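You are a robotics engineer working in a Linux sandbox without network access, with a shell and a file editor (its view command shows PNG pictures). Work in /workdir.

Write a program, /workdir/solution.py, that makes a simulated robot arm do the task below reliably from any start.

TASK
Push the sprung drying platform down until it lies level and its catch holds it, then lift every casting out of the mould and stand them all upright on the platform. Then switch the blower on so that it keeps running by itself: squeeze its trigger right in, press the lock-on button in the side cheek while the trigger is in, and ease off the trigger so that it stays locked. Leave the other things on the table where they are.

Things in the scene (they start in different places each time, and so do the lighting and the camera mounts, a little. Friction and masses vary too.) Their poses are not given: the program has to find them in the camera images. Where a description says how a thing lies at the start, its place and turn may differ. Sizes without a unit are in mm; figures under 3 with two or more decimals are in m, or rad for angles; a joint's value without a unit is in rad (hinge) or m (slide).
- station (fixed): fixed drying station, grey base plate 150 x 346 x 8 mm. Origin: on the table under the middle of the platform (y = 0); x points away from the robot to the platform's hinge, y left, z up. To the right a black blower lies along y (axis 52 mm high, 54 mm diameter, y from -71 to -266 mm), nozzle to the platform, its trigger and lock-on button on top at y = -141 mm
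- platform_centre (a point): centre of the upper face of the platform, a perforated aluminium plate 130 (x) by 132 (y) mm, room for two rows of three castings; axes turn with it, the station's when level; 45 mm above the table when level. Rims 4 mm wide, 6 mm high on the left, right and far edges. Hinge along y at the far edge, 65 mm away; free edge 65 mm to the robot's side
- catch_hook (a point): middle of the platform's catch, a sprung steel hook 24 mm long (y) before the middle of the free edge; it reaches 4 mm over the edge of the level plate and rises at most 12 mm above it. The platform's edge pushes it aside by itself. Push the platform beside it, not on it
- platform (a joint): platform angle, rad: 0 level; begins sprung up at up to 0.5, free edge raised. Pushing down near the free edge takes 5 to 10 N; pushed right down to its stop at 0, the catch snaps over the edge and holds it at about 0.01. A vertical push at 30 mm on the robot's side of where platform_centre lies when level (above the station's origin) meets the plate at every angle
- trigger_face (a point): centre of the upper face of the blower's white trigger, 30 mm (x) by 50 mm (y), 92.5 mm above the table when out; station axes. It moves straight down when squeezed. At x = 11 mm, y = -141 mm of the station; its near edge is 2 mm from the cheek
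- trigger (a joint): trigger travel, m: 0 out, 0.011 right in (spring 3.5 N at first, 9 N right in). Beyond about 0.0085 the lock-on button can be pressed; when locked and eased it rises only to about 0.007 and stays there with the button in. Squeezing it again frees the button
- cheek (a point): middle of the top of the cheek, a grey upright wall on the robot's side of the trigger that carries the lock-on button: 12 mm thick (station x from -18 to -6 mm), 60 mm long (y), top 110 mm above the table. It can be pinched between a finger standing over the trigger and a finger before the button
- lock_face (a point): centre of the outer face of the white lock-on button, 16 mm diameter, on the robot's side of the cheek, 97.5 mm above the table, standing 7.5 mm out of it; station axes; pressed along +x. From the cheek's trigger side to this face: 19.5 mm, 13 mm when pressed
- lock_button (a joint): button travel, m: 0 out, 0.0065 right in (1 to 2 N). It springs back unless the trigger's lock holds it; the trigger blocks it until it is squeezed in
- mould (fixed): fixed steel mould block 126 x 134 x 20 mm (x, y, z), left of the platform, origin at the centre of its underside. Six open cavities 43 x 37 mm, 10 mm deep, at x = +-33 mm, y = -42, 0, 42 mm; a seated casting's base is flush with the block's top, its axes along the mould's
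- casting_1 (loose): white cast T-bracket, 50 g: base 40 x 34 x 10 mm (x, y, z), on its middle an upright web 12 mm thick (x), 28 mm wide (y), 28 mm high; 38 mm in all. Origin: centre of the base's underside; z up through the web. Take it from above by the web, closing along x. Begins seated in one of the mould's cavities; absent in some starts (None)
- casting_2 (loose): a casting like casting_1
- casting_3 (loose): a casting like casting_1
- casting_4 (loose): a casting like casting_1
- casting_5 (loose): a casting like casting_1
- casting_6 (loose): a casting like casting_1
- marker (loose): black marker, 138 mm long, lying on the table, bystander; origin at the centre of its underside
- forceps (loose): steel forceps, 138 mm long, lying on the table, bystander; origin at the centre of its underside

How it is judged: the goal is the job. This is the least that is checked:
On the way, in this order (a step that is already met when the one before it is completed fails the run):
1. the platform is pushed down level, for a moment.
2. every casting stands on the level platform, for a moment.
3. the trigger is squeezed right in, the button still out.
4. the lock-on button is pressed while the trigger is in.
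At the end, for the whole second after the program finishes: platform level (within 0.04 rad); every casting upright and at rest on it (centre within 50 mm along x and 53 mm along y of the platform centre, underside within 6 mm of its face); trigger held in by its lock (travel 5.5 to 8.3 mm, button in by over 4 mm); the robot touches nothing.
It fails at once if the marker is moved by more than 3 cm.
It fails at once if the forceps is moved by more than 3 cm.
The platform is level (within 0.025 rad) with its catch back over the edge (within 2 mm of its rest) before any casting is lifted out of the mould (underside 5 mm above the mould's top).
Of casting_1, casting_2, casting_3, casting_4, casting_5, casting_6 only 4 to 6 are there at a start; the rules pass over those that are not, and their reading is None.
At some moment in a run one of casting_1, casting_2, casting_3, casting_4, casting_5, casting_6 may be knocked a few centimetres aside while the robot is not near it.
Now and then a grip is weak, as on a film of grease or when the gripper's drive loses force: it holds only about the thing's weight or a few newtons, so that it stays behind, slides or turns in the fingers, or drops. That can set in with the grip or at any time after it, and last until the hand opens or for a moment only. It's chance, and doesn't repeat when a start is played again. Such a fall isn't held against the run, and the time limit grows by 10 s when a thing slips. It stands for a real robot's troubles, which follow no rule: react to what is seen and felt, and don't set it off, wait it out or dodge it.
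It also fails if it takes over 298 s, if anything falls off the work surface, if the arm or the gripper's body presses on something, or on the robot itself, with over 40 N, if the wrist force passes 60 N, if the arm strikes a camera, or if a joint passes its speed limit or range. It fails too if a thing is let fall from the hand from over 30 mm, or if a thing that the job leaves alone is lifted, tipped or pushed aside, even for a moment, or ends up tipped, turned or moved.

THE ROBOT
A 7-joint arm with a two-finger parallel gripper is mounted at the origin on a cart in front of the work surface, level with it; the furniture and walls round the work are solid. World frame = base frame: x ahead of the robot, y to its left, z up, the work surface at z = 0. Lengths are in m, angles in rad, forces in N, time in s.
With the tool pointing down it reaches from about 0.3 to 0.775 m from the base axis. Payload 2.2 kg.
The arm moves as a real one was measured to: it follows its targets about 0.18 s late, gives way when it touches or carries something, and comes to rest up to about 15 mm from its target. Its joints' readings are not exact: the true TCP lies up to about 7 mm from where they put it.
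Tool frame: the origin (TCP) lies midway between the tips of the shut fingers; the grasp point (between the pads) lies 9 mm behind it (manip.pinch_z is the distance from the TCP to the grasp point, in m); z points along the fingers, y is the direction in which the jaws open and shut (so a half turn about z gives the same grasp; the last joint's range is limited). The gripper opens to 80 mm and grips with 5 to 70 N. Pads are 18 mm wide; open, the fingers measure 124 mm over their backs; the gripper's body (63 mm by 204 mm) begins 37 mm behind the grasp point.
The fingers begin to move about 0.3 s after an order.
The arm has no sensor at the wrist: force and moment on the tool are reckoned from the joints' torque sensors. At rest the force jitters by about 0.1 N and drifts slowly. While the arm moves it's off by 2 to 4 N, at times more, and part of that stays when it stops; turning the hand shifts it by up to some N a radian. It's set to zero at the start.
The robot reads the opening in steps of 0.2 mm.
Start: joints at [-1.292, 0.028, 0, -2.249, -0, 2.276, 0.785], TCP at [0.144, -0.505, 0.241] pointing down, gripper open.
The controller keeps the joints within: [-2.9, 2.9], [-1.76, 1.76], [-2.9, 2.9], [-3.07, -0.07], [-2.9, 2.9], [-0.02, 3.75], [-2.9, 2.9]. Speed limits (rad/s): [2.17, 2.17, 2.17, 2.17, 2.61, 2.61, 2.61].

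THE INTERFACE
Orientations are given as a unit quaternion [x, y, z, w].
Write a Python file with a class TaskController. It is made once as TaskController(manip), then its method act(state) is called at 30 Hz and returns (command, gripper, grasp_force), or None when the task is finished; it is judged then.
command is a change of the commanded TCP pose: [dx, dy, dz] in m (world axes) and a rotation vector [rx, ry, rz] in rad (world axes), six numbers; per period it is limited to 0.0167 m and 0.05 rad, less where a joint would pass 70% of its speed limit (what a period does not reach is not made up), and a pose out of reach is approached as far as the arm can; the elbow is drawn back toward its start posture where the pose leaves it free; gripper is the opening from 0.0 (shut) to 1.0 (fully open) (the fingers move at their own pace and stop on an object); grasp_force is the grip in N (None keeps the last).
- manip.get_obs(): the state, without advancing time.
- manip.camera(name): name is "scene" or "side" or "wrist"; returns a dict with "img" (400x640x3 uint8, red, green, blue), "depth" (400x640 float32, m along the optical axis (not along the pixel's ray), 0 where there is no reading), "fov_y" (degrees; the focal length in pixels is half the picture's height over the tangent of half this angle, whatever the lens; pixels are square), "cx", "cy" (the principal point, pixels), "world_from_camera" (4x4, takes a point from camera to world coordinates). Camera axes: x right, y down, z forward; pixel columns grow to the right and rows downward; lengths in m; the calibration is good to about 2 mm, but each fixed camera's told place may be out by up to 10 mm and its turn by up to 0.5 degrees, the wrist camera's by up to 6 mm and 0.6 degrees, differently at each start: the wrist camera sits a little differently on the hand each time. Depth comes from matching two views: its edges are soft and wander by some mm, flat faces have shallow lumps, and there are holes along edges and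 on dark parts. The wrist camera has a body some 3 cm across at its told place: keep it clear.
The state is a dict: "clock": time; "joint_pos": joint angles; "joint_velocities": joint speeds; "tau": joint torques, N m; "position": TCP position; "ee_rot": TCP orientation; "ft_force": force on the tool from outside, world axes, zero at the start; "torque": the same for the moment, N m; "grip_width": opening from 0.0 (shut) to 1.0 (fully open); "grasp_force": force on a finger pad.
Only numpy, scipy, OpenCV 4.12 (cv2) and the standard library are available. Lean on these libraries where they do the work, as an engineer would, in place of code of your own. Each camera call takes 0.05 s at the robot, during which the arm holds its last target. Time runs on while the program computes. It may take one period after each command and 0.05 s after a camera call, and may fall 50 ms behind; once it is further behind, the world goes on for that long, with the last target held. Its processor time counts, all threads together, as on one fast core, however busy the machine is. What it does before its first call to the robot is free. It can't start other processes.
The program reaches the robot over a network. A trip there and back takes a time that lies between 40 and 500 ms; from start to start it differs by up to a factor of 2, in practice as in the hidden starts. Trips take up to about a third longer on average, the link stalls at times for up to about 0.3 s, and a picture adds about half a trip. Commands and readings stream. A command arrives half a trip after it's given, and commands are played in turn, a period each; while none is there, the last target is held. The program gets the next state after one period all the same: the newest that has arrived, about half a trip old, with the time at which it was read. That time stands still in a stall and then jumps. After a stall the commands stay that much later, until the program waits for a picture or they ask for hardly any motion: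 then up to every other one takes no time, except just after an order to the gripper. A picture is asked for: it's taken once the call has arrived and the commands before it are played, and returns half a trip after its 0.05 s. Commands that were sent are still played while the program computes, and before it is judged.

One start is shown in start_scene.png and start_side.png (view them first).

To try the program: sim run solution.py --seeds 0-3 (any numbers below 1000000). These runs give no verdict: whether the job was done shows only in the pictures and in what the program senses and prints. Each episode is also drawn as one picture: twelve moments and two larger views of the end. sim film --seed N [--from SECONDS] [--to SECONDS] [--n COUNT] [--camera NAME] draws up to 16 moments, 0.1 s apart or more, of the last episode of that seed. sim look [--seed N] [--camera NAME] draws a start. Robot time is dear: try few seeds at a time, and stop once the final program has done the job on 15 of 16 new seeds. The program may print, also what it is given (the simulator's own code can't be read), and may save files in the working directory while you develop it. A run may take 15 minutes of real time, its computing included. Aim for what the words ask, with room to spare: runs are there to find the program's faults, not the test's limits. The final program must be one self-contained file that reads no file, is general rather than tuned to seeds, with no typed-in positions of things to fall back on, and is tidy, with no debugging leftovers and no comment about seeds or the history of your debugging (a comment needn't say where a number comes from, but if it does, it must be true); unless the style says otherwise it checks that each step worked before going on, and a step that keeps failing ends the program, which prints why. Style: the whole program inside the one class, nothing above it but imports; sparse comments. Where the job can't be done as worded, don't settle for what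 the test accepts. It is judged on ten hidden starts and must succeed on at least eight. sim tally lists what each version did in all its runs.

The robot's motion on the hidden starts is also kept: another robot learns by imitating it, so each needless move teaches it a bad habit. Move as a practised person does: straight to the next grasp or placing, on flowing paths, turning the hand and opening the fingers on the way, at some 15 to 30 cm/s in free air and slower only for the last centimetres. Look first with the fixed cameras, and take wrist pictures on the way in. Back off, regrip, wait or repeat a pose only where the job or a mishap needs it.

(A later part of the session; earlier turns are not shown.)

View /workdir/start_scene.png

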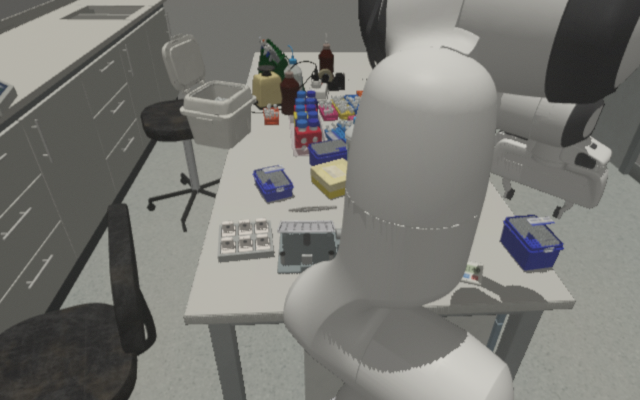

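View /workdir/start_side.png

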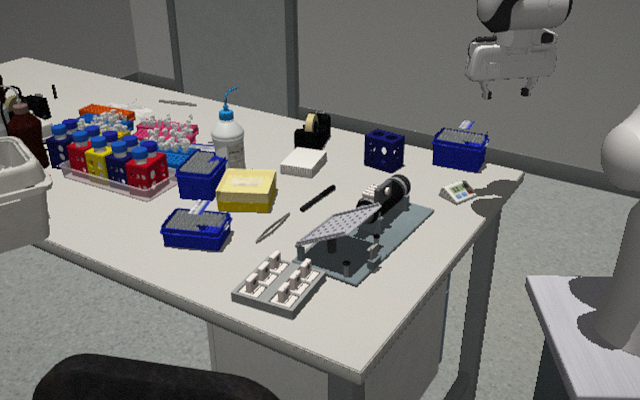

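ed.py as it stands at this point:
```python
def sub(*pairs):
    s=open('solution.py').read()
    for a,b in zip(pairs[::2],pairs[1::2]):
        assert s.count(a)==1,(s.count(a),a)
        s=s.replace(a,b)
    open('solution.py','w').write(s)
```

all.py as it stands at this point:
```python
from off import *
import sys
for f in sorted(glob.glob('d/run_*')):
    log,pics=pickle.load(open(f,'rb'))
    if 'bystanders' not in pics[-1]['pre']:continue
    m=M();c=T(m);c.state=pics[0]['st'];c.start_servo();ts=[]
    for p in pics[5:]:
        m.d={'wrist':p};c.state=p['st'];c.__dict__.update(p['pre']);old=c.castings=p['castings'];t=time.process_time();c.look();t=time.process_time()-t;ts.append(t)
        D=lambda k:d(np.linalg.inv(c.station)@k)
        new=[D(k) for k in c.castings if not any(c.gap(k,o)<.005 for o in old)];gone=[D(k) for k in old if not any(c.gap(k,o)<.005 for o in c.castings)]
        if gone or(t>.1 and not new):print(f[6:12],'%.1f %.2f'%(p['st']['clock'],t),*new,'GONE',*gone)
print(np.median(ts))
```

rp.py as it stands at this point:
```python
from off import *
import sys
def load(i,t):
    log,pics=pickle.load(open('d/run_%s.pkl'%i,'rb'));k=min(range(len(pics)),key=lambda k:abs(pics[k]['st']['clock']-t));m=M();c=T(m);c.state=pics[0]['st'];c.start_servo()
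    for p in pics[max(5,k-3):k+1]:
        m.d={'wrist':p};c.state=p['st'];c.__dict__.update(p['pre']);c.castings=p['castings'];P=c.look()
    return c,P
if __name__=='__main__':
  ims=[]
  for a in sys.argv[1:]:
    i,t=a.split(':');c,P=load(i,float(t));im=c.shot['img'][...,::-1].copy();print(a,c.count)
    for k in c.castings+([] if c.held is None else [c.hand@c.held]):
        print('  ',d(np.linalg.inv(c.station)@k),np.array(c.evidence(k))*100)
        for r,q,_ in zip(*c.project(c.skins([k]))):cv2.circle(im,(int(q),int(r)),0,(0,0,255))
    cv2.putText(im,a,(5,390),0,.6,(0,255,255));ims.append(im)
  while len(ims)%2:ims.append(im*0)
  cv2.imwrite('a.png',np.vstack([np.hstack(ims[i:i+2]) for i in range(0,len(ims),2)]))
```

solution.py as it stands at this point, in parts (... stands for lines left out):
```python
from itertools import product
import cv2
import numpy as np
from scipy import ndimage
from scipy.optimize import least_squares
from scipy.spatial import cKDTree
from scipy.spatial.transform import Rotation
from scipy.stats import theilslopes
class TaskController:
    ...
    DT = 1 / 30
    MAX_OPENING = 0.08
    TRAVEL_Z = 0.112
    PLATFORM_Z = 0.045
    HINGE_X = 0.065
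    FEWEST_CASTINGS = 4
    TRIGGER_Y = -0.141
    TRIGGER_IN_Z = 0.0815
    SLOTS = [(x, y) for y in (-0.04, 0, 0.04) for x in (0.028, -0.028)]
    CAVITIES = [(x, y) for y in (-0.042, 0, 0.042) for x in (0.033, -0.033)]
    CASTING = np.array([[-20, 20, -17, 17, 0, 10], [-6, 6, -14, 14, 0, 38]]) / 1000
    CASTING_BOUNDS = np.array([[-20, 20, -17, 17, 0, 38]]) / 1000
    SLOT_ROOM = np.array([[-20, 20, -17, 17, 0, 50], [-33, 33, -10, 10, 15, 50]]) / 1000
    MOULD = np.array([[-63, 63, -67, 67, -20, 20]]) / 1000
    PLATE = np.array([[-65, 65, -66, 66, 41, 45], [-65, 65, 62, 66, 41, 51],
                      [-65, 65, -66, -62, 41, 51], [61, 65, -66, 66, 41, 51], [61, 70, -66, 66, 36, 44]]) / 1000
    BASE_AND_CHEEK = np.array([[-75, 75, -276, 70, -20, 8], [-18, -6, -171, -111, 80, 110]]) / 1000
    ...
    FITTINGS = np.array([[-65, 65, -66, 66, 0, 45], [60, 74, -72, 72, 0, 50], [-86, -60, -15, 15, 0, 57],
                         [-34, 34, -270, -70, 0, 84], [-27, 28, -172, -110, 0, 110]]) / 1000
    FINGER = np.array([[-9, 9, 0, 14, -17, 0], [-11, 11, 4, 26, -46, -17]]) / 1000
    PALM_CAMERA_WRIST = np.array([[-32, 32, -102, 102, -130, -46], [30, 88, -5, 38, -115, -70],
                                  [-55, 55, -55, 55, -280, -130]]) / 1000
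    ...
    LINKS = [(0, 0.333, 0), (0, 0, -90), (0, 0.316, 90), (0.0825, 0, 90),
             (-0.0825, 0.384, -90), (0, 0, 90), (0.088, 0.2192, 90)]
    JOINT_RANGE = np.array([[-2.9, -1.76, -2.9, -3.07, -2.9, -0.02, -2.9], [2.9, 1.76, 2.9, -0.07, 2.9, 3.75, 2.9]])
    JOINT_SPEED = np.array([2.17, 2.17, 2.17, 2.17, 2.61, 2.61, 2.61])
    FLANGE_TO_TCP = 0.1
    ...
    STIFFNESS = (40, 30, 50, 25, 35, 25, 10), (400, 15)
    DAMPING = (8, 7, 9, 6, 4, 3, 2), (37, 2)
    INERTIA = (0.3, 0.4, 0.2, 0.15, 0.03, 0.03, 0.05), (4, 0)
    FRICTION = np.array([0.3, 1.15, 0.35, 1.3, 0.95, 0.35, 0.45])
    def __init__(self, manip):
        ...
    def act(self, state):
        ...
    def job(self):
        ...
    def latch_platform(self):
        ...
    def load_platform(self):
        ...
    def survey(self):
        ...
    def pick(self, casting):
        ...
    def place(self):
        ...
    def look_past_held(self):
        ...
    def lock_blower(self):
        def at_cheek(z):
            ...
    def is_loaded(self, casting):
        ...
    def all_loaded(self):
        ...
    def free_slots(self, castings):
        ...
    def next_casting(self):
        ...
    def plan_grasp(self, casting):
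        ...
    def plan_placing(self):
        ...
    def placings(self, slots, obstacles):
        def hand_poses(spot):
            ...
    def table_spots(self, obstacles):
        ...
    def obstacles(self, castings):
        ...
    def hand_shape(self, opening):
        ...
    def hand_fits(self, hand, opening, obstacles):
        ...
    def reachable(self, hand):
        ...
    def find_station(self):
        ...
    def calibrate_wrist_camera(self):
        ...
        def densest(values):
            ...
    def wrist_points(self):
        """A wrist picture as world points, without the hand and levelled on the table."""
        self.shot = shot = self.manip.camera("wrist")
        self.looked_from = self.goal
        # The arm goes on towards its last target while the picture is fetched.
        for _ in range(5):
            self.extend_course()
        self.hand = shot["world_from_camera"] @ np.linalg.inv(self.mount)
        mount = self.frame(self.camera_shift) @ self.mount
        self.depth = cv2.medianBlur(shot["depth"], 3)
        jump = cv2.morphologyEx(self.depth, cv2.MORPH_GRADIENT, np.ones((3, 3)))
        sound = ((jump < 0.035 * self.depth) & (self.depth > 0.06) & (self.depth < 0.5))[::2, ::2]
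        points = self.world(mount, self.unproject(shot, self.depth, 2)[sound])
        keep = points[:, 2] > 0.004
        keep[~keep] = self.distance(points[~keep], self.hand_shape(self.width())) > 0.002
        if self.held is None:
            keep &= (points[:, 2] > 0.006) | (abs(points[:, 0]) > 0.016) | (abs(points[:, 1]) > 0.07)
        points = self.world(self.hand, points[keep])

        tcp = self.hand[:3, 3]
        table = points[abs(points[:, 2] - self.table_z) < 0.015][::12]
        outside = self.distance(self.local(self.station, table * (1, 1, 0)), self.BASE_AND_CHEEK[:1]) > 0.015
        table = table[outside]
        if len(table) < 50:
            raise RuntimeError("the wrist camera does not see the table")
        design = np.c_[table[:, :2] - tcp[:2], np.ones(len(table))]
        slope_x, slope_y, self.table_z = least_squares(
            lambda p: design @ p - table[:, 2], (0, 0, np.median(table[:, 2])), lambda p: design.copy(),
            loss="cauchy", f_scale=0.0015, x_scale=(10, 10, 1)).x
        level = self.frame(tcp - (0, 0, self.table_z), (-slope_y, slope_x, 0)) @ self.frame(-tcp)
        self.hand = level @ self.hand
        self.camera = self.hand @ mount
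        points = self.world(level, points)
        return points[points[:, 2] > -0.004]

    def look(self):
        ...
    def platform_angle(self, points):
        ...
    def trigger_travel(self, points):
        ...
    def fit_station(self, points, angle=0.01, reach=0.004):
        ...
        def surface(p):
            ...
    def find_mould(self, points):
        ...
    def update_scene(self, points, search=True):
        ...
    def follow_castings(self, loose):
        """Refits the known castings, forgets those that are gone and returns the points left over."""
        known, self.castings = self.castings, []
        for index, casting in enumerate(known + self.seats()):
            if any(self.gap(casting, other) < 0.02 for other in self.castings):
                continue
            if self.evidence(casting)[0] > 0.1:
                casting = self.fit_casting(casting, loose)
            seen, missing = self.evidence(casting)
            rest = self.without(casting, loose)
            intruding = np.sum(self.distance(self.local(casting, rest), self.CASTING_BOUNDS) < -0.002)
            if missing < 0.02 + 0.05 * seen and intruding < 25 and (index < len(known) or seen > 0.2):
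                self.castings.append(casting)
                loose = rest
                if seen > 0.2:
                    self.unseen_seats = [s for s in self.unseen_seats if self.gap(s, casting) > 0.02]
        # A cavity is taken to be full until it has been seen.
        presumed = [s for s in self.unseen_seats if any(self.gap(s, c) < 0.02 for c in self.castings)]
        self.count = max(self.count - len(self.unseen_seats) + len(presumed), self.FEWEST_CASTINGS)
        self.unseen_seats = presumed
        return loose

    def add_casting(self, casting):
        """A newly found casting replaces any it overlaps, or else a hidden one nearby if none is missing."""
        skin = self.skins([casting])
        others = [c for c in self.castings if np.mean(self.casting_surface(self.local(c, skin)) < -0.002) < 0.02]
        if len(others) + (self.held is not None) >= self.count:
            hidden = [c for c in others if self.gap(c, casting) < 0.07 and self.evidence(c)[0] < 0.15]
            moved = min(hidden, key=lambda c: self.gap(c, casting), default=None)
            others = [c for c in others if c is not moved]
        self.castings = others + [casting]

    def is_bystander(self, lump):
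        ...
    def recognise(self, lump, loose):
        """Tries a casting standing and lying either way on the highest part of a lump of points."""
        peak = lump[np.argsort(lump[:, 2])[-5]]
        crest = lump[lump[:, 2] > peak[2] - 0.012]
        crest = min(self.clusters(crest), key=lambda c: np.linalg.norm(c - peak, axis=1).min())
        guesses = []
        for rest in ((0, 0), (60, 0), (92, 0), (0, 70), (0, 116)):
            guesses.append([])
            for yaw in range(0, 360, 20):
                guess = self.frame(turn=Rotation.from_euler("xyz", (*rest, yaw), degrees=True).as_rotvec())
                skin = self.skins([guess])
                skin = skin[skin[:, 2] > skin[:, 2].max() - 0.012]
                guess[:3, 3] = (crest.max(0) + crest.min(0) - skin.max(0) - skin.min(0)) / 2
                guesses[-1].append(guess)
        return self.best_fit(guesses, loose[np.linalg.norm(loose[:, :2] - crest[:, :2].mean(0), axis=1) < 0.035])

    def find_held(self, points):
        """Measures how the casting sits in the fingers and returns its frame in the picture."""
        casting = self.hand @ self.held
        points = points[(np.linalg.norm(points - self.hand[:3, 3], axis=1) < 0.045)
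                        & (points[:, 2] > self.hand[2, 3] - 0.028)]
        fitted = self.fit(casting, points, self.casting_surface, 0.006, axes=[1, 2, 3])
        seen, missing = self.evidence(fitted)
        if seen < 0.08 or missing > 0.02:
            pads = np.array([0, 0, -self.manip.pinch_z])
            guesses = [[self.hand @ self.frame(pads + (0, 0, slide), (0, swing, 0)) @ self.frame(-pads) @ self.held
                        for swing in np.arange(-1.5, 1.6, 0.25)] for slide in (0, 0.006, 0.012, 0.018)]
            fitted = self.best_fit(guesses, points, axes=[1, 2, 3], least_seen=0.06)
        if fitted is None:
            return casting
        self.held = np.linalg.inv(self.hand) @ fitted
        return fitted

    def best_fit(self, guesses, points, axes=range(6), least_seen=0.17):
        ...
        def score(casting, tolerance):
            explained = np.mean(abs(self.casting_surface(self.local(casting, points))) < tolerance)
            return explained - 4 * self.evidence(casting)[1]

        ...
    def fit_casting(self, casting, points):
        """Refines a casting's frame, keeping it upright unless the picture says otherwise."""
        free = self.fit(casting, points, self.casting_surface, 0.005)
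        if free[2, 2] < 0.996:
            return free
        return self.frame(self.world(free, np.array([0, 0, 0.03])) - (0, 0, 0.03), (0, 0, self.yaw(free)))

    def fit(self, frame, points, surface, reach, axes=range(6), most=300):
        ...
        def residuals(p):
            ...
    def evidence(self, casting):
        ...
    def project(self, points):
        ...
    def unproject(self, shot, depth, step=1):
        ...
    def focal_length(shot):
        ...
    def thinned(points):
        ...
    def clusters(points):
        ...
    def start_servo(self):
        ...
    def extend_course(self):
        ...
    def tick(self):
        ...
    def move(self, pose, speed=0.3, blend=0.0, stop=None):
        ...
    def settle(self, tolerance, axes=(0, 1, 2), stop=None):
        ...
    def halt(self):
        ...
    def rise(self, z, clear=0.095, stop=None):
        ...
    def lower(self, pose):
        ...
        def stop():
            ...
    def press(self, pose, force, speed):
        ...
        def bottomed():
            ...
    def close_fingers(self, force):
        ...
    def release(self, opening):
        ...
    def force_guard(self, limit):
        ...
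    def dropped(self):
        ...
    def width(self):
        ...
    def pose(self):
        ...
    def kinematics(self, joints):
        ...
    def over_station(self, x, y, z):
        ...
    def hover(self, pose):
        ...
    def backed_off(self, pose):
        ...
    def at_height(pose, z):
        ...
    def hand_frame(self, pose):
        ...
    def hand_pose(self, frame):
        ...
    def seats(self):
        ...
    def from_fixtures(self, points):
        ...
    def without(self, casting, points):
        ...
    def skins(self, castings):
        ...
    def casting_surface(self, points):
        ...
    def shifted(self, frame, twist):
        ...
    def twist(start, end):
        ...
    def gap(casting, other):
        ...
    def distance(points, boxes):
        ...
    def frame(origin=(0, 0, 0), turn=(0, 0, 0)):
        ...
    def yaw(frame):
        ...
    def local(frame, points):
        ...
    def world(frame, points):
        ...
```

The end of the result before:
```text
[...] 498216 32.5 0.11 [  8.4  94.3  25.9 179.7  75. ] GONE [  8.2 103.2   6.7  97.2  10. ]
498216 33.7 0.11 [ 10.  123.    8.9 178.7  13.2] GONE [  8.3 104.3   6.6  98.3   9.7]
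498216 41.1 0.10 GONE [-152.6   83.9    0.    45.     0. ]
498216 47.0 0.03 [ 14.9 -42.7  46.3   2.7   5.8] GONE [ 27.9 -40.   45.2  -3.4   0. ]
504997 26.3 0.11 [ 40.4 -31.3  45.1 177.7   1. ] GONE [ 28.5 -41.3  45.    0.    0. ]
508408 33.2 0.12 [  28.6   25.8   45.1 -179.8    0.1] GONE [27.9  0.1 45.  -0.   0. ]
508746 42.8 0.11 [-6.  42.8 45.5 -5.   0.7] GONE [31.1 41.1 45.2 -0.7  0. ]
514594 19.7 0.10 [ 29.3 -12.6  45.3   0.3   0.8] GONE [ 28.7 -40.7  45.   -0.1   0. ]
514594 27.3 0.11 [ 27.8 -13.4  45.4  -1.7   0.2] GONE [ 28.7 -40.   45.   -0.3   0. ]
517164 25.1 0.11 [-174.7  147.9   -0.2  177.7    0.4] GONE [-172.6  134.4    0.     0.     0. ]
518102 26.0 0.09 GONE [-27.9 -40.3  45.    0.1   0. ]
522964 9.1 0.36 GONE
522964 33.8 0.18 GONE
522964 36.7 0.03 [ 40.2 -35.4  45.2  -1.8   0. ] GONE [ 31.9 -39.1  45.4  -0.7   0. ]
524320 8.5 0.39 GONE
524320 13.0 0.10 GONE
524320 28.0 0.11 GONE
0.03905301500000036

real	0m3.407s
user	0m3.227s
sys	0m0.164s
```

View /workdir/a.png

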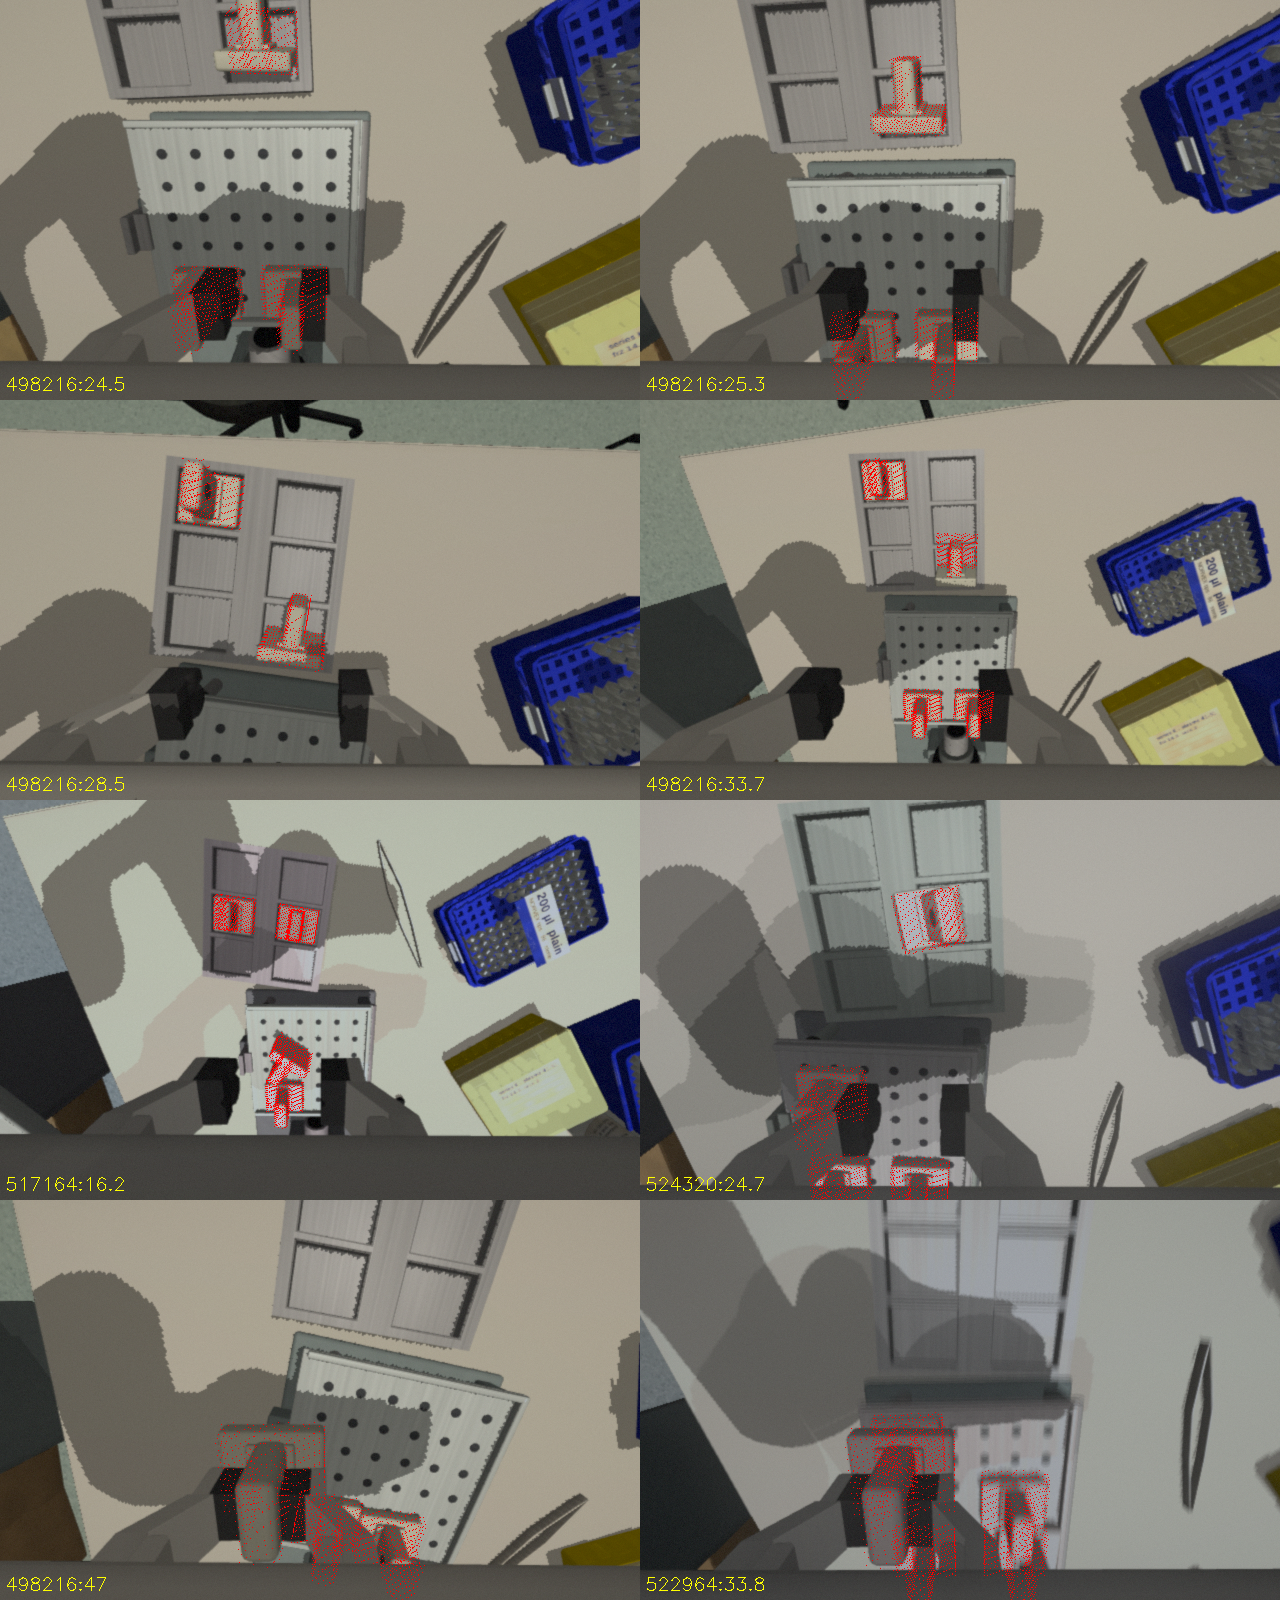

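```bash
cd /workdir; export OMP_NUM_THREADS=1; python3 - <<'E'
from ed import sub
sub("""                casting = self.fit_casting(casting, loose)
""","""                casting = self.fit_casting(casting, loose)
            if casting is None:
                continue
""",
"""Refines a casting's frame, keeping it upright unless the picture says otherwise.""","""Refines a casting's frame; None if it was upright and no longer seems so.""",
"""        if free[2, 2] < 0.996:
            return free
""","""        if free[2, 2] < 0.996:
            return free if casting[2, 2] < 0.996 else None
""",
"return explained - 4 * self.evidence(casting)[1]","return explained - 4 * self.evidence(casting)[1] + 0.03 * (casting[2, 2] > 0.996)")
E
python3 all.py | grep -v 'GONE$'; python3 rp.py 498216:24.5 498216:33.7
```

```text
491535 22.8 0.09 [ 30.7 -18.6  45.3 179.6   0.6] GONE [ 27.4 -40.9  45.    0.1   0. ]
491921 29.6 0.33 [ -24.3  -21.2   45.7 -179.1    0.9] [ 38.9   9.1  64.   -1.  121.3] [ 29.4  84.8  19.8 179.9   8.6] GONE [-27.9 -40.4  45.    0.1   0. ] [32.3  1.1 45.4  0.3  0. ]
491921 30.3 0.09 GONE [ 29.7 -39.9  45.4   0.3   0. ]
491921 32.4 0.11 [ 20.2 -20.2  45.3 168.7   1. ] GONE [ 30.2 -40.6  45.4   0.4   0. ]
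497241 38.8 0.11 [  27.9   13.4   45.3 -179.9    0.5] GONE [29.9 -0.  45.  -0.3  0. ]
497399 29.9 0.09 GONE [-28.    0.6  45.   -0.1   0. ]
498216 25.3 0.10 [  8.5  94.1  26.  178.7  75.2] GONE [  8.9 110.    7.   -1.9   5.8]
498216 28.5 0.10 [  9.5  94.1  26.1 178.7  75.4] GONE [  7.1 105.1   7.3  98.9  14.9]
498216 28.5 0.09 [  7.8  93.9  26.  178.6  75.2] GONE [  8.  104.2   7.   97.6  12.3]
498216 32.5 0.09 [  8.4  94.3  25.9 179.7  75. ] GONE [  8.2 103.2   6.7  97.2  10. ]
498216 33.7 0.09 [ 10.  123.    8.9 178.7  13.2] GONE [  8.3 104.3   6.6  98.3   9.7]
498216 41.1 0.09 GONE [-152.6   83.9    0.    45.     0. ]
498216 47.0 0.10 GONE [ 27.9 -40.   45.2  -3.4   0. ]
504997 26.3 0.09 [ 40.4 -31.3  45.1 177.7   1. ] GONE [ 28.5 -41.3  45.    0.    0. ]
508408 33.2 0.11 [  28.6   25.8   45.1 -179.8    0.1] GONE [27.9  0.1 45.  -0.   0. ]
508746 42.8 0.10 [-6.  42.8 45.5 -5.   0.7] GONE [31.1 41.1 45.2 -0.7  0. ]
514594 19.7 0.10 [ 29.3 -12.6  45.3   0.3   0.8] GONE [ 28.7 -40.7  45.   -0.1   0. ]
514594 27.3 0.10 [ 27.8 -13.4  45.4  -1.7   0.2] GONE [ 28.7 -40.   45.   -0.3   0. ]
517164 25.1 0.10 [-174.7  147.9   -0.2  177.7    0.4] GONE [-172.6  134.4    0.     0.     0. ]
518102 26.0 0.09 GONE [-27.9 -40.3  45.    0.1   0. ]
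522964 36.7 0.03 [ 40.2 -35.4  45.2  -1.8   0. ] GONE [ 31.9 -39.1  45.4  -0.7   0. ]
0.03751114500000163
498216:24.5 4
   [-60.5 189.    9.6   1.6   0. ] [0. 0.]
   [-26.5 -39.2  45.6  -0.    0. ] [7.9 0. ]
   [ 27.9 -38.4  45.    0.2   0. ] [17.5  0.7]
   [  8.5  94.1  26.1 178.1  75.7] [24.7  0. ]
498216:33.7 4
   [-60.1 189.5   9.7  -0.1   0. ] [38.7  0. ]
   [-26.6 -39.5  45.6  -1.    0. ] [38.4  0. ]
   [ 27.6 -39.   45.2  -3.4   0. ] [21.  0.]
   [ 10.  123.    8.9 178.7  13.2] [29.9  0.9]
```

```bash
cd /workdir; export OMP_NUM_THREADS=1; python3 - <<'E'
s=open('solution.py').read()
a=s.index("        guesses = []\n");b=s.index("    def find_held")
s=s[:a]+'''        near = loose[np.linalg.norm(loose[:, :2] - crest[:, :2].mean(0), axis=1) < 0.035]
        # A lying casting's base and web can show as separate lumps, so its surroundings are tried too.
        anchors = [(top.max(0) + top.min(0)) / 2 for top in (crest, np.vstack([crest, near[near[:, 2] > peak[2] - 0.012]]))]
        guesses = []
        for rest in ((0, 0), (60, 0), (92, 0), (0, 70), (0, 116)):
            guesses.append([])
            for yaw in range(0, 360, 20):
                turned = self.frame(turn=Rotation.from_euler("xyz", (*rest, yaw), degrees=True).as_rotvec())
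                top = self.skins([turned])
                top = top[top[:, 2] > top[:, 2].max() - 0.012]
                guesses[-1] += [self.frame(anchor - (top.max(0) + top.min(0)) / 2) @ turned for anchor in anchors]
        return self.best_fit(guesses, near)

'''+s[b:]
s=s.replace('''        anchors = [(top.max(0) + top.min(0)) / 2 for top in (crest, np.vstack([crest, near[near[:, 2] > peak[2] - 0.012]]))]
''','''        wider = np.vstack([crest, near[near[:, 2] > peak[2] - 0.012]])
        anchors = [(top.max(0) + top.min(0)) / 2 for top in (crest, wider)]
''')
open('solution.py','w').write(s)
E
python3 all.py | grep -v 'GONE$'; sed -n 1,300p solution.py; awk 'length>120{print FNR": "length}' solution.py
```

```text
491535 22.8 0.11 [ 30.7 -18.6  45.3 179.6   0.6] GONE [ 27.4 -40.9  45.    0.1   0. ]
491921 29.6 0.39 [ -24.3  -21.2   45.7 -179.1    0.9] [ 40.5   9.2  64.8   0.9 123. ] [ 29.4  84.8  19.8 179.9   8.6] GONE [-27.9 -40.4  45.    0.1   0. ] [32.3  1.1 45.4  0.3  0. ]
491921 30.3 0.12 GONE [ 29.7 -39.9  45.4   0.3   0. ]
491921 32.4 0.13 [ 20.2 -20.2  45.3 168.7   1. ] GONE [ 30.2 -40.6  45.4   0.4   0. ]
497241 38.8 0.13 [  27.9   13.4   45.3 -179.9    0.5] GONE [29.9 -0.  45.  -0.3  0. ]
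497399 29.9 0.11 GONE [-28.    0.6  45.   -0.1   0. ]
498216 25.3 0.12 [  8.5  94.1  26.  178.7  75.2] GONE [  8.9 110.    7.   -1.9   5.8]
498216 28.5 0.11 [  9.5  94.2  26.1 178.7  75.4] GONE [  7.1 105.1   7.3  98.9  14.9]
498216 28.5 0.11 [ 10.1  93.8  26.2 178.7  75.6] GONE [  8.  104.2   7.   97.6  12.3]
498216 32.5 0.11 [  8.4  94.3  25.9 179.7  75. ] GONE [  8.2 103.2   6.7  97.2  10. ]
498216 33.7 0.11 [  7.3  94.6  26.  178.7  75. ] GONE [  8.3 104.3   6.6  98.3   9.7]
498216 41.1 0.10 GONE [-152.6   83.9    0.    45.     0. ]
498216 47.0 0.12 GONE [ 27.9 -40.   45.2  -3.4   0. ]
504997 26.3 0.11 [ 40.4 -31.3  45.1 177.7   1. ] GONE [ 28.5 -41.3  45.    0.    0. ]
508408 33.2 0.13 [  28.6   25.8   45.1 -179.8    0.1] GONE [27.9  0.1 45.  -0.   0. ]
508746 42.8 0.12 [ -6.   42.7  45.5 174.6   0.6] GONE [31.1 41.1 45.2 -0.7  0. ]
514594 19.7 0.11 [ 29.3 -12.5  45.3 179.4   0.8] GONE [ 28.7 -40.7  45.   -0.1   0. ]
514594 27.3 0.12 [ 27.8 -13.4  45.4  -1.7   0.2] GONE [ 28.7 -40.   45.   -0.3   0. ]
517164 25.1 0.11 [-174.7  147.9   -0.2  177.7    0.4] GONE [-172.6  134.4    0.     0.     0. ]
518102 26.0 0.11 GONE [-27.9 -40.3  45.    0.1   0. ]
522964 36.7 0.03 [ 40.2 -35.4  45.2  -1.8   0. ] GONE [ 31.9 -39.1  45.4  -0.7   0. ]
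0.039741864999999876
from itertools import product

import cv2
import numpy as np
from scipy import ndimage
from scipy.optimize import least_squares
from scipy.spatial import cKDTree
from scipy.spatial.transform import Rotation
from scipy.stats import theilslopes


class TaskController:
    """Latches the platform, stands the castings on it and locks the blower on.

    Frames are 4x4 matrices. A hand pose is [x, y, z, tilt x, tilt y, yaw], z above the table.
    Shapes are unions of boxes [x0, x1, y0, y1, z0, z1]. The steps are generators of commands.
    """

    DT = 1 / 30
    MAX_OPENING = 0.08
    TRAVEL_Z = 0.112
    PLATFORM_Z = 0.045
    HINGE_X = 0.065
    FEWEST_CASTINGS = 4
    TRIGGER_Y = -0.141
    TRIGGER_IN_Z = 0.0815
    SLOTS = [(x, y) for y in (-0.04, 0, 0.04) for x in (0.028, -0.028)]
    CAVITIES = [(x, y) for y in (-0.042, 0, 0.042) for x in (0.033, -0.033)]

    CASTING = np.array([[-20, 20, -17, 17, 0, 10], [-6, 6, -14, 14, 0, 38]]) / 1000
    CASTING_BOUNDS = np.array([[-20, 20, -17, 17, 0, 38]]) / 1000
    SLOT_ROOM = np.array([[-20, 20, -17, 17, 0, 50], [-33, 33, -10, 10, 15, 50]]) / 1000
    MOULD = np.array([[-63, 63, -67, 67, -20, 20]]) / 1000
    PLATE = np.array([[-65, 65, -66, 66, 41, 45], [-65, 65, 62, 66, 41, 51],
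                      [-65, 65, -66, -62, 41, 51], [61, 65, -66, 66, 41, 51], [61, 70, -66, 66, 36, 44]]) / 1000
    BASE_AND_CHEEK = np.array([[-75, 75, -276, 70, -20, 8], [-18, -6, -171, -111, 80, 110]]) / 1000
    # Rough bounds of what is under the plate, the hinge, the catch and the blower.
    FITTINGS = np.array([[-65, 65, -66, 66, 0, 45], [60, 74, -72, 72, 0, 50], [-86, -60, -15, 15, 0, 57],
                         [-34, 34, -270, -70, 0, 84], [-27, 28, -172, -110, 0, 110]]) / 1000
    FINGER = np.array([[-9, 9, 0, 14, -17, 0], [-11, 11, 4, 26, -46, -17]]) / 1000
    PALM_CAMERA_WRIST = np.array([[-32, 32, -102, 102, -130, -46], [30, 88, -5, 38, -115, -70],
                                  [-55, 55, -55, 55, -280, -130]]) / 1000

    # Links as (a, d, alpha).
    LINKS = [(0, 0.333, 0), (0, 0, -90), (0, 0.316, 90), (0.0825, 0, 90),
             (-0.0825, 0.384, -90), (0, 0, 90), (0.088, 0.2192, 90)]
    JOINT_RANGE = np.array([[-2.9, -1.76, -2.9, -3.07, -2.9, -0.02, -2.9], [2.9, 1.76, 2.9, -0.07, 2.9, 3.75, 2.9]])
    JOINT_SPEED = np.array([2.17, 2.17, 2.17, 2.17, 2.61, 2.61, 2.61])
    FLANGE_TO_TCP = 0.1
    # Fitted to recorded moves of the arm: per joint, then along and about the flange's axes.
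    STIFFNESS = (40, 30, 50, 25, 35, 25, 10), (400, 15)
    DAMPING = (8, 7, 9, 6, 4, 3, 2), (37, 2)
    INERTIA = (0.3, 0.4, 0.2, 0.15, 0.03, 0.03, 0.05), (4, 0)
    FRICTION = np.array([0.3, 1.15, 0.35, 1.3, 0.95, 0.35, 0.45])

    def __init__(self, manip):
        self.manip = manip
        self.steps = self.job()
        self.links = [self.frame(turn=(np.radians(alpha), 0, 0)) @ self.frame((a, 0, d))
                      for a, d, alpha in self.LINKS]
        self.flange = self.frame(turn=(0, 0, -np.pi / 4))
        grid = np.mgrid[-20:21:2, -17:18, 0:39:2].reshape(3, -1).T / 1000
        self.skin = grid[abs(self.distance(grid, self.CASTING)) < 1e-6][::5]
        self.opening, self.grip = self.MAX_OPENING, 25.0
        self.camera_shift = np.zeros(3)
        self.table_z = 0.0
        self.station = self.mould = self.held = None
        self.castings, self.unseen_seats, self.forces = [], [], []
        self.scenery = self.bystanders = np.empty((0, 3))
        self.count = len(self.CAVITIES)

    def act(self, state):
        self.state = state
        self.forces = self.forces[-14:] + [state["ft_force"][2]]
        try:
            return next(self.steps, None)
        except RuntimeError as reason:
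            print(f"Stopped: {reason}")
            return None

    # ---- The job

    def job(self):
        self.start_servo()
        self.find_station()
        self.calibrate_wrist_camera()
        yield from self.latch_platform()
        yield from self.load_platform()
        yield from self.lock_blower()
        if not self.all_loaded():
            yield from self.load_platform()
        print(f"Done: {len(self.castings)} castings on the platform, blower locked on")

    def latch_platform(self):
        x, y = -0.03, 0.036
        self.opening = 0.0
        yield from self.move(self.over_station(x, y, 0.19), blend=0.02)
        points = self.wrist_points()
        for reach in (0.02, 0.01, 0.004):
            self.fit_station(points, self.platform_angle(points), reach)
        self.find_mould(points)
        self.castings, self.unseen_seats = self.seats(), self.seats()
        self.update_scene(points, search=False)
        for _ in range(3):
            self.opening = 0.0
            yield from self.move(self.over_station(x, y, 0.095), blend=0.04)
            yield from self.press(self.over_station(x, y, self.PLATFORM_Z), force=15, speed=0.09)
            yield from self.rise(0.14, clear=0.07)
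            self.opening = 0.032
            first = self.next_casting()
            ahead, left, _ = self.local(self.station, (self.mould if first is None else first)[:3, 3])
            yield from self.move(self.over_station(ahead, min(left, 0.14), 0.14))
            points = self.wrist_points()
            if abs(self.platform_angle(points)) < 0.025:
                self.fit_station(points, reach=0.008)
                self.find_mould(points)
                self.update_scene(points)
                return
            yield from self.move(self.over_station(x, y, 0.14), blend=0.01)
        raise RuntimeError("the catch does not hold the platform")

    def load_platform(self):
        failures = 0
        for _ in range(24):
            casting = self.next_casting()
            if casting is None:
                yield from self.move(self.over_station(-0.005, -0.06, 0.155), blend=0.002)
                self.look()
                if self.all_loaded():
                    return
            elif (yield from self.pick(casting)) and (yield from self.place()):
                failures = 0
                continue
            failures += 1
            if failures > 5:
                break
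            yield from self.settle(0.02)
            self.look()
            if failures > 2 or len(self.castings) < self.count or any(c[2, 2] < 0.7 for c in self.castings):
                yield from self.survey()
        raise RuntimeError("a casting cannot be found, gripped or stood on the platform")

    def survey(self):
        """Looks over the work area from above until every casting is accounted for."""
        for x, y in ((0, 0.1), (0, -0.05), (-0.07, 0.18), (0.08, 0.03)):
            yield from self.move(self.over_station(x, y, 0.22))
            yield from self.settle(0.01)
            self.look()
            if len(self.castings) >= self.count:
                return

    def pick(self, casting):
        grasp = self.plan_grasp(casting)
        if grasp is None:
            return False
        pose, self.opening, width = grasp
        just_seen = self.looked_from is self.goal and self.evidence(casting)[0] > 0.2
        if not just_seen or np.linalg.norm((pose - self.goal)[:2]) > 0.03:
            yield from self.move(self.hover(self.backed_off(pose)), blend=0.01)
            self.look()
            casting = next((c for c in self.castings if self.gap(c, casting) < 0.02), None)
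            grasp = None if casting is None else self.plan_grasp(casting)
            if grasp is None:
                return False
            pose, self.opening, width = grasp
        yield from self.move(self.at_height(self.backed_off(pose), self.goal[2]), blend=0.01)
        bumped = self.force_guard(12)
        blocked = ((yield from self.move(self.backed_off(pose), blend=0.025, stop=bumped))
                   or (yield from self.move(pose, speed=0.08, stop=bumped))
                   or (yield from self.settle(0.018, stop=bumped)))
        if not blocked:
            # The hand arrives before the fingers begin to move.
            yield from self.close_fingers(25)
            if abs(self.width() - width) < 0.007 and self.pose()[2] < pose[2] + 0.008:
                self.held = np.linalg.inv(self.hand_frame(self.pose())) @ casting
                # The fingers have centred the web between them.
                self.held[1, 3] -= self.world(self.held, np.array([0, 0, 0.024]))[1]
                self.held_width = self.width()
                self.castings = [c for c in self.castings if c is not casting]
                if not (yield from self.rise(self.TRAVEL_Z, clear=0.08, stop=self.dropped)):
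                    return True
            yield from self.release(max(grasp[1], self.width() + 0.01))
        yield from self.rise(self.TRAVEL_Z)
        return False

    def place(self):
        """Sets the held casting down; true if it now stands on the platform."""
        for _ in range(4):
            pose, target = self.plan_placing()
            if (yield from self.move(self.hover(pose), blend=0.005, stop=self.dropped)):
                break
            self.look()
            if len(self.castings) + 1 < self.count:
                yield from self.look_past_held()
            if self.dropped():
                break
            pose, target = self.plan_placing()
            yield from self.move(self.hover(pose), blend=0.008, stop=self.dropped)
            yield from self.lower(pose)
            if self.dropped():
                break
            if self.pose()[2] < pose[2] + 0.0045:
                self.castings.append(target)
                yield from self.release(self.held_width + 0.02)
                yield from self.rise(self.TRAVEL_Z)
                return self.is_loaded(target)
            yield from self.look_past_held()
        else:
            raise RuntimeError("something keeps blocking the casting's way down")
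        self.held, self.opening = None, 0.032
        yield from self.rise(self.TRAVEL_Z)
        return False

    def look_past_held(self):
        yield from self.rise(0.16, clear=0.13)
        yield from self.move(self.over_station(0, -0.06, 0.16))
        yield from self.settle(0.015)
        self.look()

    def lock_blower(self):
        def at_cheek(z):
            return self.over_station(-0.0155, self.TRIGGER_Y, z)

        for _ in range(4):
            self.opening = 0.032
            yield from self.move(at_cheek(0.135), blend=0.005)
            self.fit_station(self.wrist_points())
            yield from self.move(at_cheek(0.1), speed=0.12, blend=0.012)
            if (yield from self.press(at_cheek(self.TRIGGER_IN_Z), force=12, speed=0.06)):
                yield from self.close_fingers(20)
                button_face = self.local(self.station, self.pose()[:3])[0] - self.width() / 2
                if self.width() < 0.015 or button_face > -0.022:
                    # A light pinch keeps the button in while the fingers slide up off the trigger.
                    self.grip = 6.0
                    eased = self.pose()[2] + 0.004
                    yield from self.move(at_cheek(0.125), speed=0.08, stop=lambda: self.pose()[2] > eased)
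                yield from self.release(0.032)
            yield from self.rise(0.18, clear=0.135)
            # From here the camera sees the platform, and the trigger between the fingers.
            yield from self.move(self.over_station(0.022, -0.06, 0.18))
            yield from self.settle(0.01)
            if 0.005 < self.trigger_travel(self.look()) < 0.009:
                return
        raise RuntimeError("the blower's trigger does not stay locked")

    # ---- Planning

    def is_loaded(self, casting):
        x, y, z = self.local(self.station, casting[:3, 3])
        return abs(x) < 0.047 and abs(y) < 0.05 and abs(z - self.PLATFORM_Z) < 0.004 and casting[2, 2] > 0.994

    def all_loaded(self):
        return len(self.castings) >= self.count and all(map(self.is_loaded, self.castings))

    def free_slots(self, castings):
        """The slots with room for a casting and the fingers, each nudged away from close neighbours."""
        taken = self.local(self.station, self.skins(castings))
        slots = []
        for x, y in self.SLOTS:
            spots = [(x + np.sign(x) * out, y + aside, self.PLATFORM_Z)
                     for out, aside in product((0, 0.005, 0.009), (0, 0.002, -0.002))]
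            near = taken[(abs(taken[:, :2] - (x, y)) < (0.05, 0.025)).all(1)]
            room = [self.distance(near - spot, self.SLOT_ROOM).min(initial=0.003) for spot in spots]
            if max(room) > 0.002:
                slots.append(self.station @ self.frame(spots[np.argmax(room)]))
        return slots

    def next_casting(self):
        waiting = [c for c in self.castings if not self.is_loaded(c)]
        loaded = [c for c in self.castings if self.is_loaded(c)]
        if len(self.free_slots(loaded)) < len(waiting):
            return max(loaded, key=lambda c: len(self.free_slots([o for o in loaded if o is not c])), default=None)
        return min(waiting, key=lambda c: self.local(self.mould, c[:3, 3]) @ (0.1, 1, -5), default=None)

    def plan_grasp(self, casting):
        """The hand pose, opening and expected width of the best free grasp on the web, or None."""
        obstacles = self.obstacles([c for c in self.castings if c is not casting])
        # A bystander may be taller than its visible part: above one, the web is taken by its top.
        wary = np.vstack([obstacles, self.bystanders + (0, 0, 0.035)])
        options = []
        for quarter, lean in product(range(4), np.radians(np.arange(-120, 121, 10))):
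            turn = Rotation.from_euler("ZXY", (quarter * np.pi / 2, np.pi, lean)).as_rotvec()
            hand = casting @ self.frame((0, 0, 0.026 if lean else 0.024), turn)
            if hand[2, 2] < -0.66 and abs(hand[2, 1]) < 0.6:
                pose = self.hand_pose(hand)
                cost = 2 * abs(lean) + (quarter % 2 == 0) + 0.2 * abs(pose[5] - self.over_station(0, 0, 0)[5])
                options += [(cost + 25 * back - 20 * slack, hand, back, slack, 0.012 if quarter % 2 else 0.028)
                            for back, slack in product((0, 0.004, 0.008, 0.013), (0.02, 0.01))]
        for _, hand, back, slack, width in sorted(options, key=lambda o: o[0]):
            hand = hand @ self.frame((0, 0, self.manip.pinch_z - back))
            if self.hand_fits(hand, width + slack, wary if back < 0.01 else obstacles):
                return self.hand_pose(hand), width + slack, width
        return None

    def plan_placing(self):
        """The hand pose and the casting's frame for a slot or, failing that, a spot to regrip it."""
        obstacles = self.obstacles(self.castings)
        here = self.hand_frame(self.goal) @ self.held
        slots = sorted(self.free_slots(self.castings),
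                       key=lambda s: self.local(self.station, s[:3, 3])[1] + 0.2 * self.gap(s, here))
```

```bash
cd /workdir; export OMP_NUM_THREADS=1; python3 - <<'E'
from ed import sub
sub("# Fitted to recorded moves of the arm: per joint","# An approximate model of the arm: per joint",
"abs(x) < 0.047 and","abs(x) < 0.045 and",
"""        waiting = [c for c in self.castings if not self.is_loaded(c)]
""","""        \"\"\"The casting to move next: one that blocks slots still needed, or else the nearest waiting one.\"\"\"
        def in_the_way(casting):
            off_slot = np.linalg.norm(self.local(self.station, casting[:3, 3])[:2] - self.SLOTS, axis=1).min()
            return len(self.free_slots([c for c in loaded if c is not casting])) + 250 * min(off_slot, 0.008)

        waiting = [c for c in self.castings if not self.is_loaded(c)]
""",
"key=lambda c: len(self.free_slots([o for o in loaded if o is not c])), default","key=in_the_way, default",
"""        if len(table) < 50:
            raise RuntimeError("the wrist camera does not see the table")
        design = np.c_[table[:, :2] - tcp[:2], np.ones(len(table))]
        slope_x, slope_y, self.table_z = least_squares(
            lambda p: design @ p - table[:, 2], (0, 0, np.median(table[:, 2])), lambda p: design.copy(),
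            loss="cauchy", f_scale=0.0015, x_scale=(10, 10, 1)).x
""","""        slope_x = slope_y = 0
        if len(table) > 50:
            design = np.c_[table[:, :2] - tcp[:2], np.ones(len(table))]
            slope_x, slope_y, self.table_z = least_squares(
                lambda p: design @ p - table[:, 2], (0, 0, np.median(table[:, 2])), lambda p: design.copy(),
                loss="cauchy", f_scale=0.0015, x_scale=(10, 10, 1)).x
""",
"""                if not (yield from self.rise(self.TRAVEL_Z, clear=0.08, stop=self.dropped)):
                    return True
            yield from self.release(max(grasp[1], self.width() + 0.01))
""","""                yield from self.rise(self.TRAVEL_Z, clear=0.08)
                return True
            yield from self.release(max(grasp[1], self.width() + 0.01))
        print("The grasp missed")
""",
"""        self.held, self.opening = None, 0.032
""","""        print("A casting slipped out of the fingers")
        self.held, self.opening = None, 0.032
""",
"""                return self.is_loaded(target)
""","""                return self.is_loaded(target)
            print("Something is in the casting's way")
""",
"""        self.castings = others + [casting]
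""","""        self.castings = others + [casting]
        print("Found a casting in an unexpected place")
""")
E
sim run solution.py --seeds 100-107
```

```text
seed 100: ran (35.96 s, 0.4 s of it while the program computed)
  peaks (forces smoothed over 0.04 s; joint_speed as a share of its limit): {'wrist_N': 26.14, 'joint_speed': 0.57}
  printed:
    Done: 4 castings on the platform, blower locked on
seed 101: ran (40.99 s, 0.45 s of it while the program computed)
  peaks (forces smoothed over 0.04 s; joint_speed as a share of its limit): {'wrist_N': 28.02, 'joint_speed': 0.29}
  printed:
    Found a casting in an unexpected place
    Done: 5 castings on the platform, blower locked on
seed 102: ran (36.25 s, 0.42 s of it while the program computed)
  peaks (forces smoothed over 0.04 s; joint_speed as a share of its limit): {'wrist_N': 26.06, 'joint_speed': 0.35}
  printed:
    Found a casting in an unexpected place
    Done: 4 castings on the platform, blower locked on
seed 103: ran (42.59 s, 0.33 s of it while the program computed)
  peaks (forces smoothed over 0.04 s; joint_speed as a share of its limit): {'wrist_N': 24.46, 'joint_speed': 0.36}
  printed:
    Done: 5 castings on the platform, blower locked on
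seed 104: ran (48.21 s, 0.42 s of it while the program computed)
  peaks (forces smoothed over 0.04 s; joint_speed as a share of its limit): {'wrist_N': 23.35, 'joint_speed': 0.37}
  printed:
    Found a casting in an unexpected place
    Done: 6 castings on the platform, blower locked on
seed 105: ran (41.7 s, 0.51 s of it while the program computed)
  peaks (forces smoothed over 0.04 s; joint_speed as a share of its limit): {'wrist_N': 21.45, 'joint_speed': 0.36}
  printed:
    Found a casting in an unexpected place
    Found a casting in an unexpected place
    Done: 5 castings on the platform, blower locked on
seed 106: ran (43.0 s, 0.33 s of it while the program computed)
  peaks (forces smoothed over 0.04 s; joint_speed as a share of its limit): {'wrist_N': 23.93, 'joint_speed': 0.46}
  printed:
    Done: 5 castings on the platform, blower locked on
seed 107: ran (43.43 s, 0.33 s of it while the program computed)
  peaks (forces smoothed over 0.04 s; joint_speed as a share of its limit): {'wrist_N': 25.75, 'joint_speed': 0.3}
  printed:
    A casting slipped out of the fingers
    Done: 5 castings on the platform, blower locked on
seed 100 drawn, picture: /workdir/pics/film_43_100.png
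seed 101 drawn, picture: /workdir/pics/film_43_101.png
seed 102 drawn, picture: /workdir/pics/film_43_102.png
seed 103 drawn, picture: /workdir/pics/film_43_103.png
seed 104 drawn, picture: /workdir/pics/film_43_104.png
seed 105 drawn, picture: /workdir/pics/film_43_105.png
seed 106 drawn, picture: /workdir/pics/film_43_106.png
seed 107 drawn, picture: /workdir/pics/film_43_107.png
8 run
```

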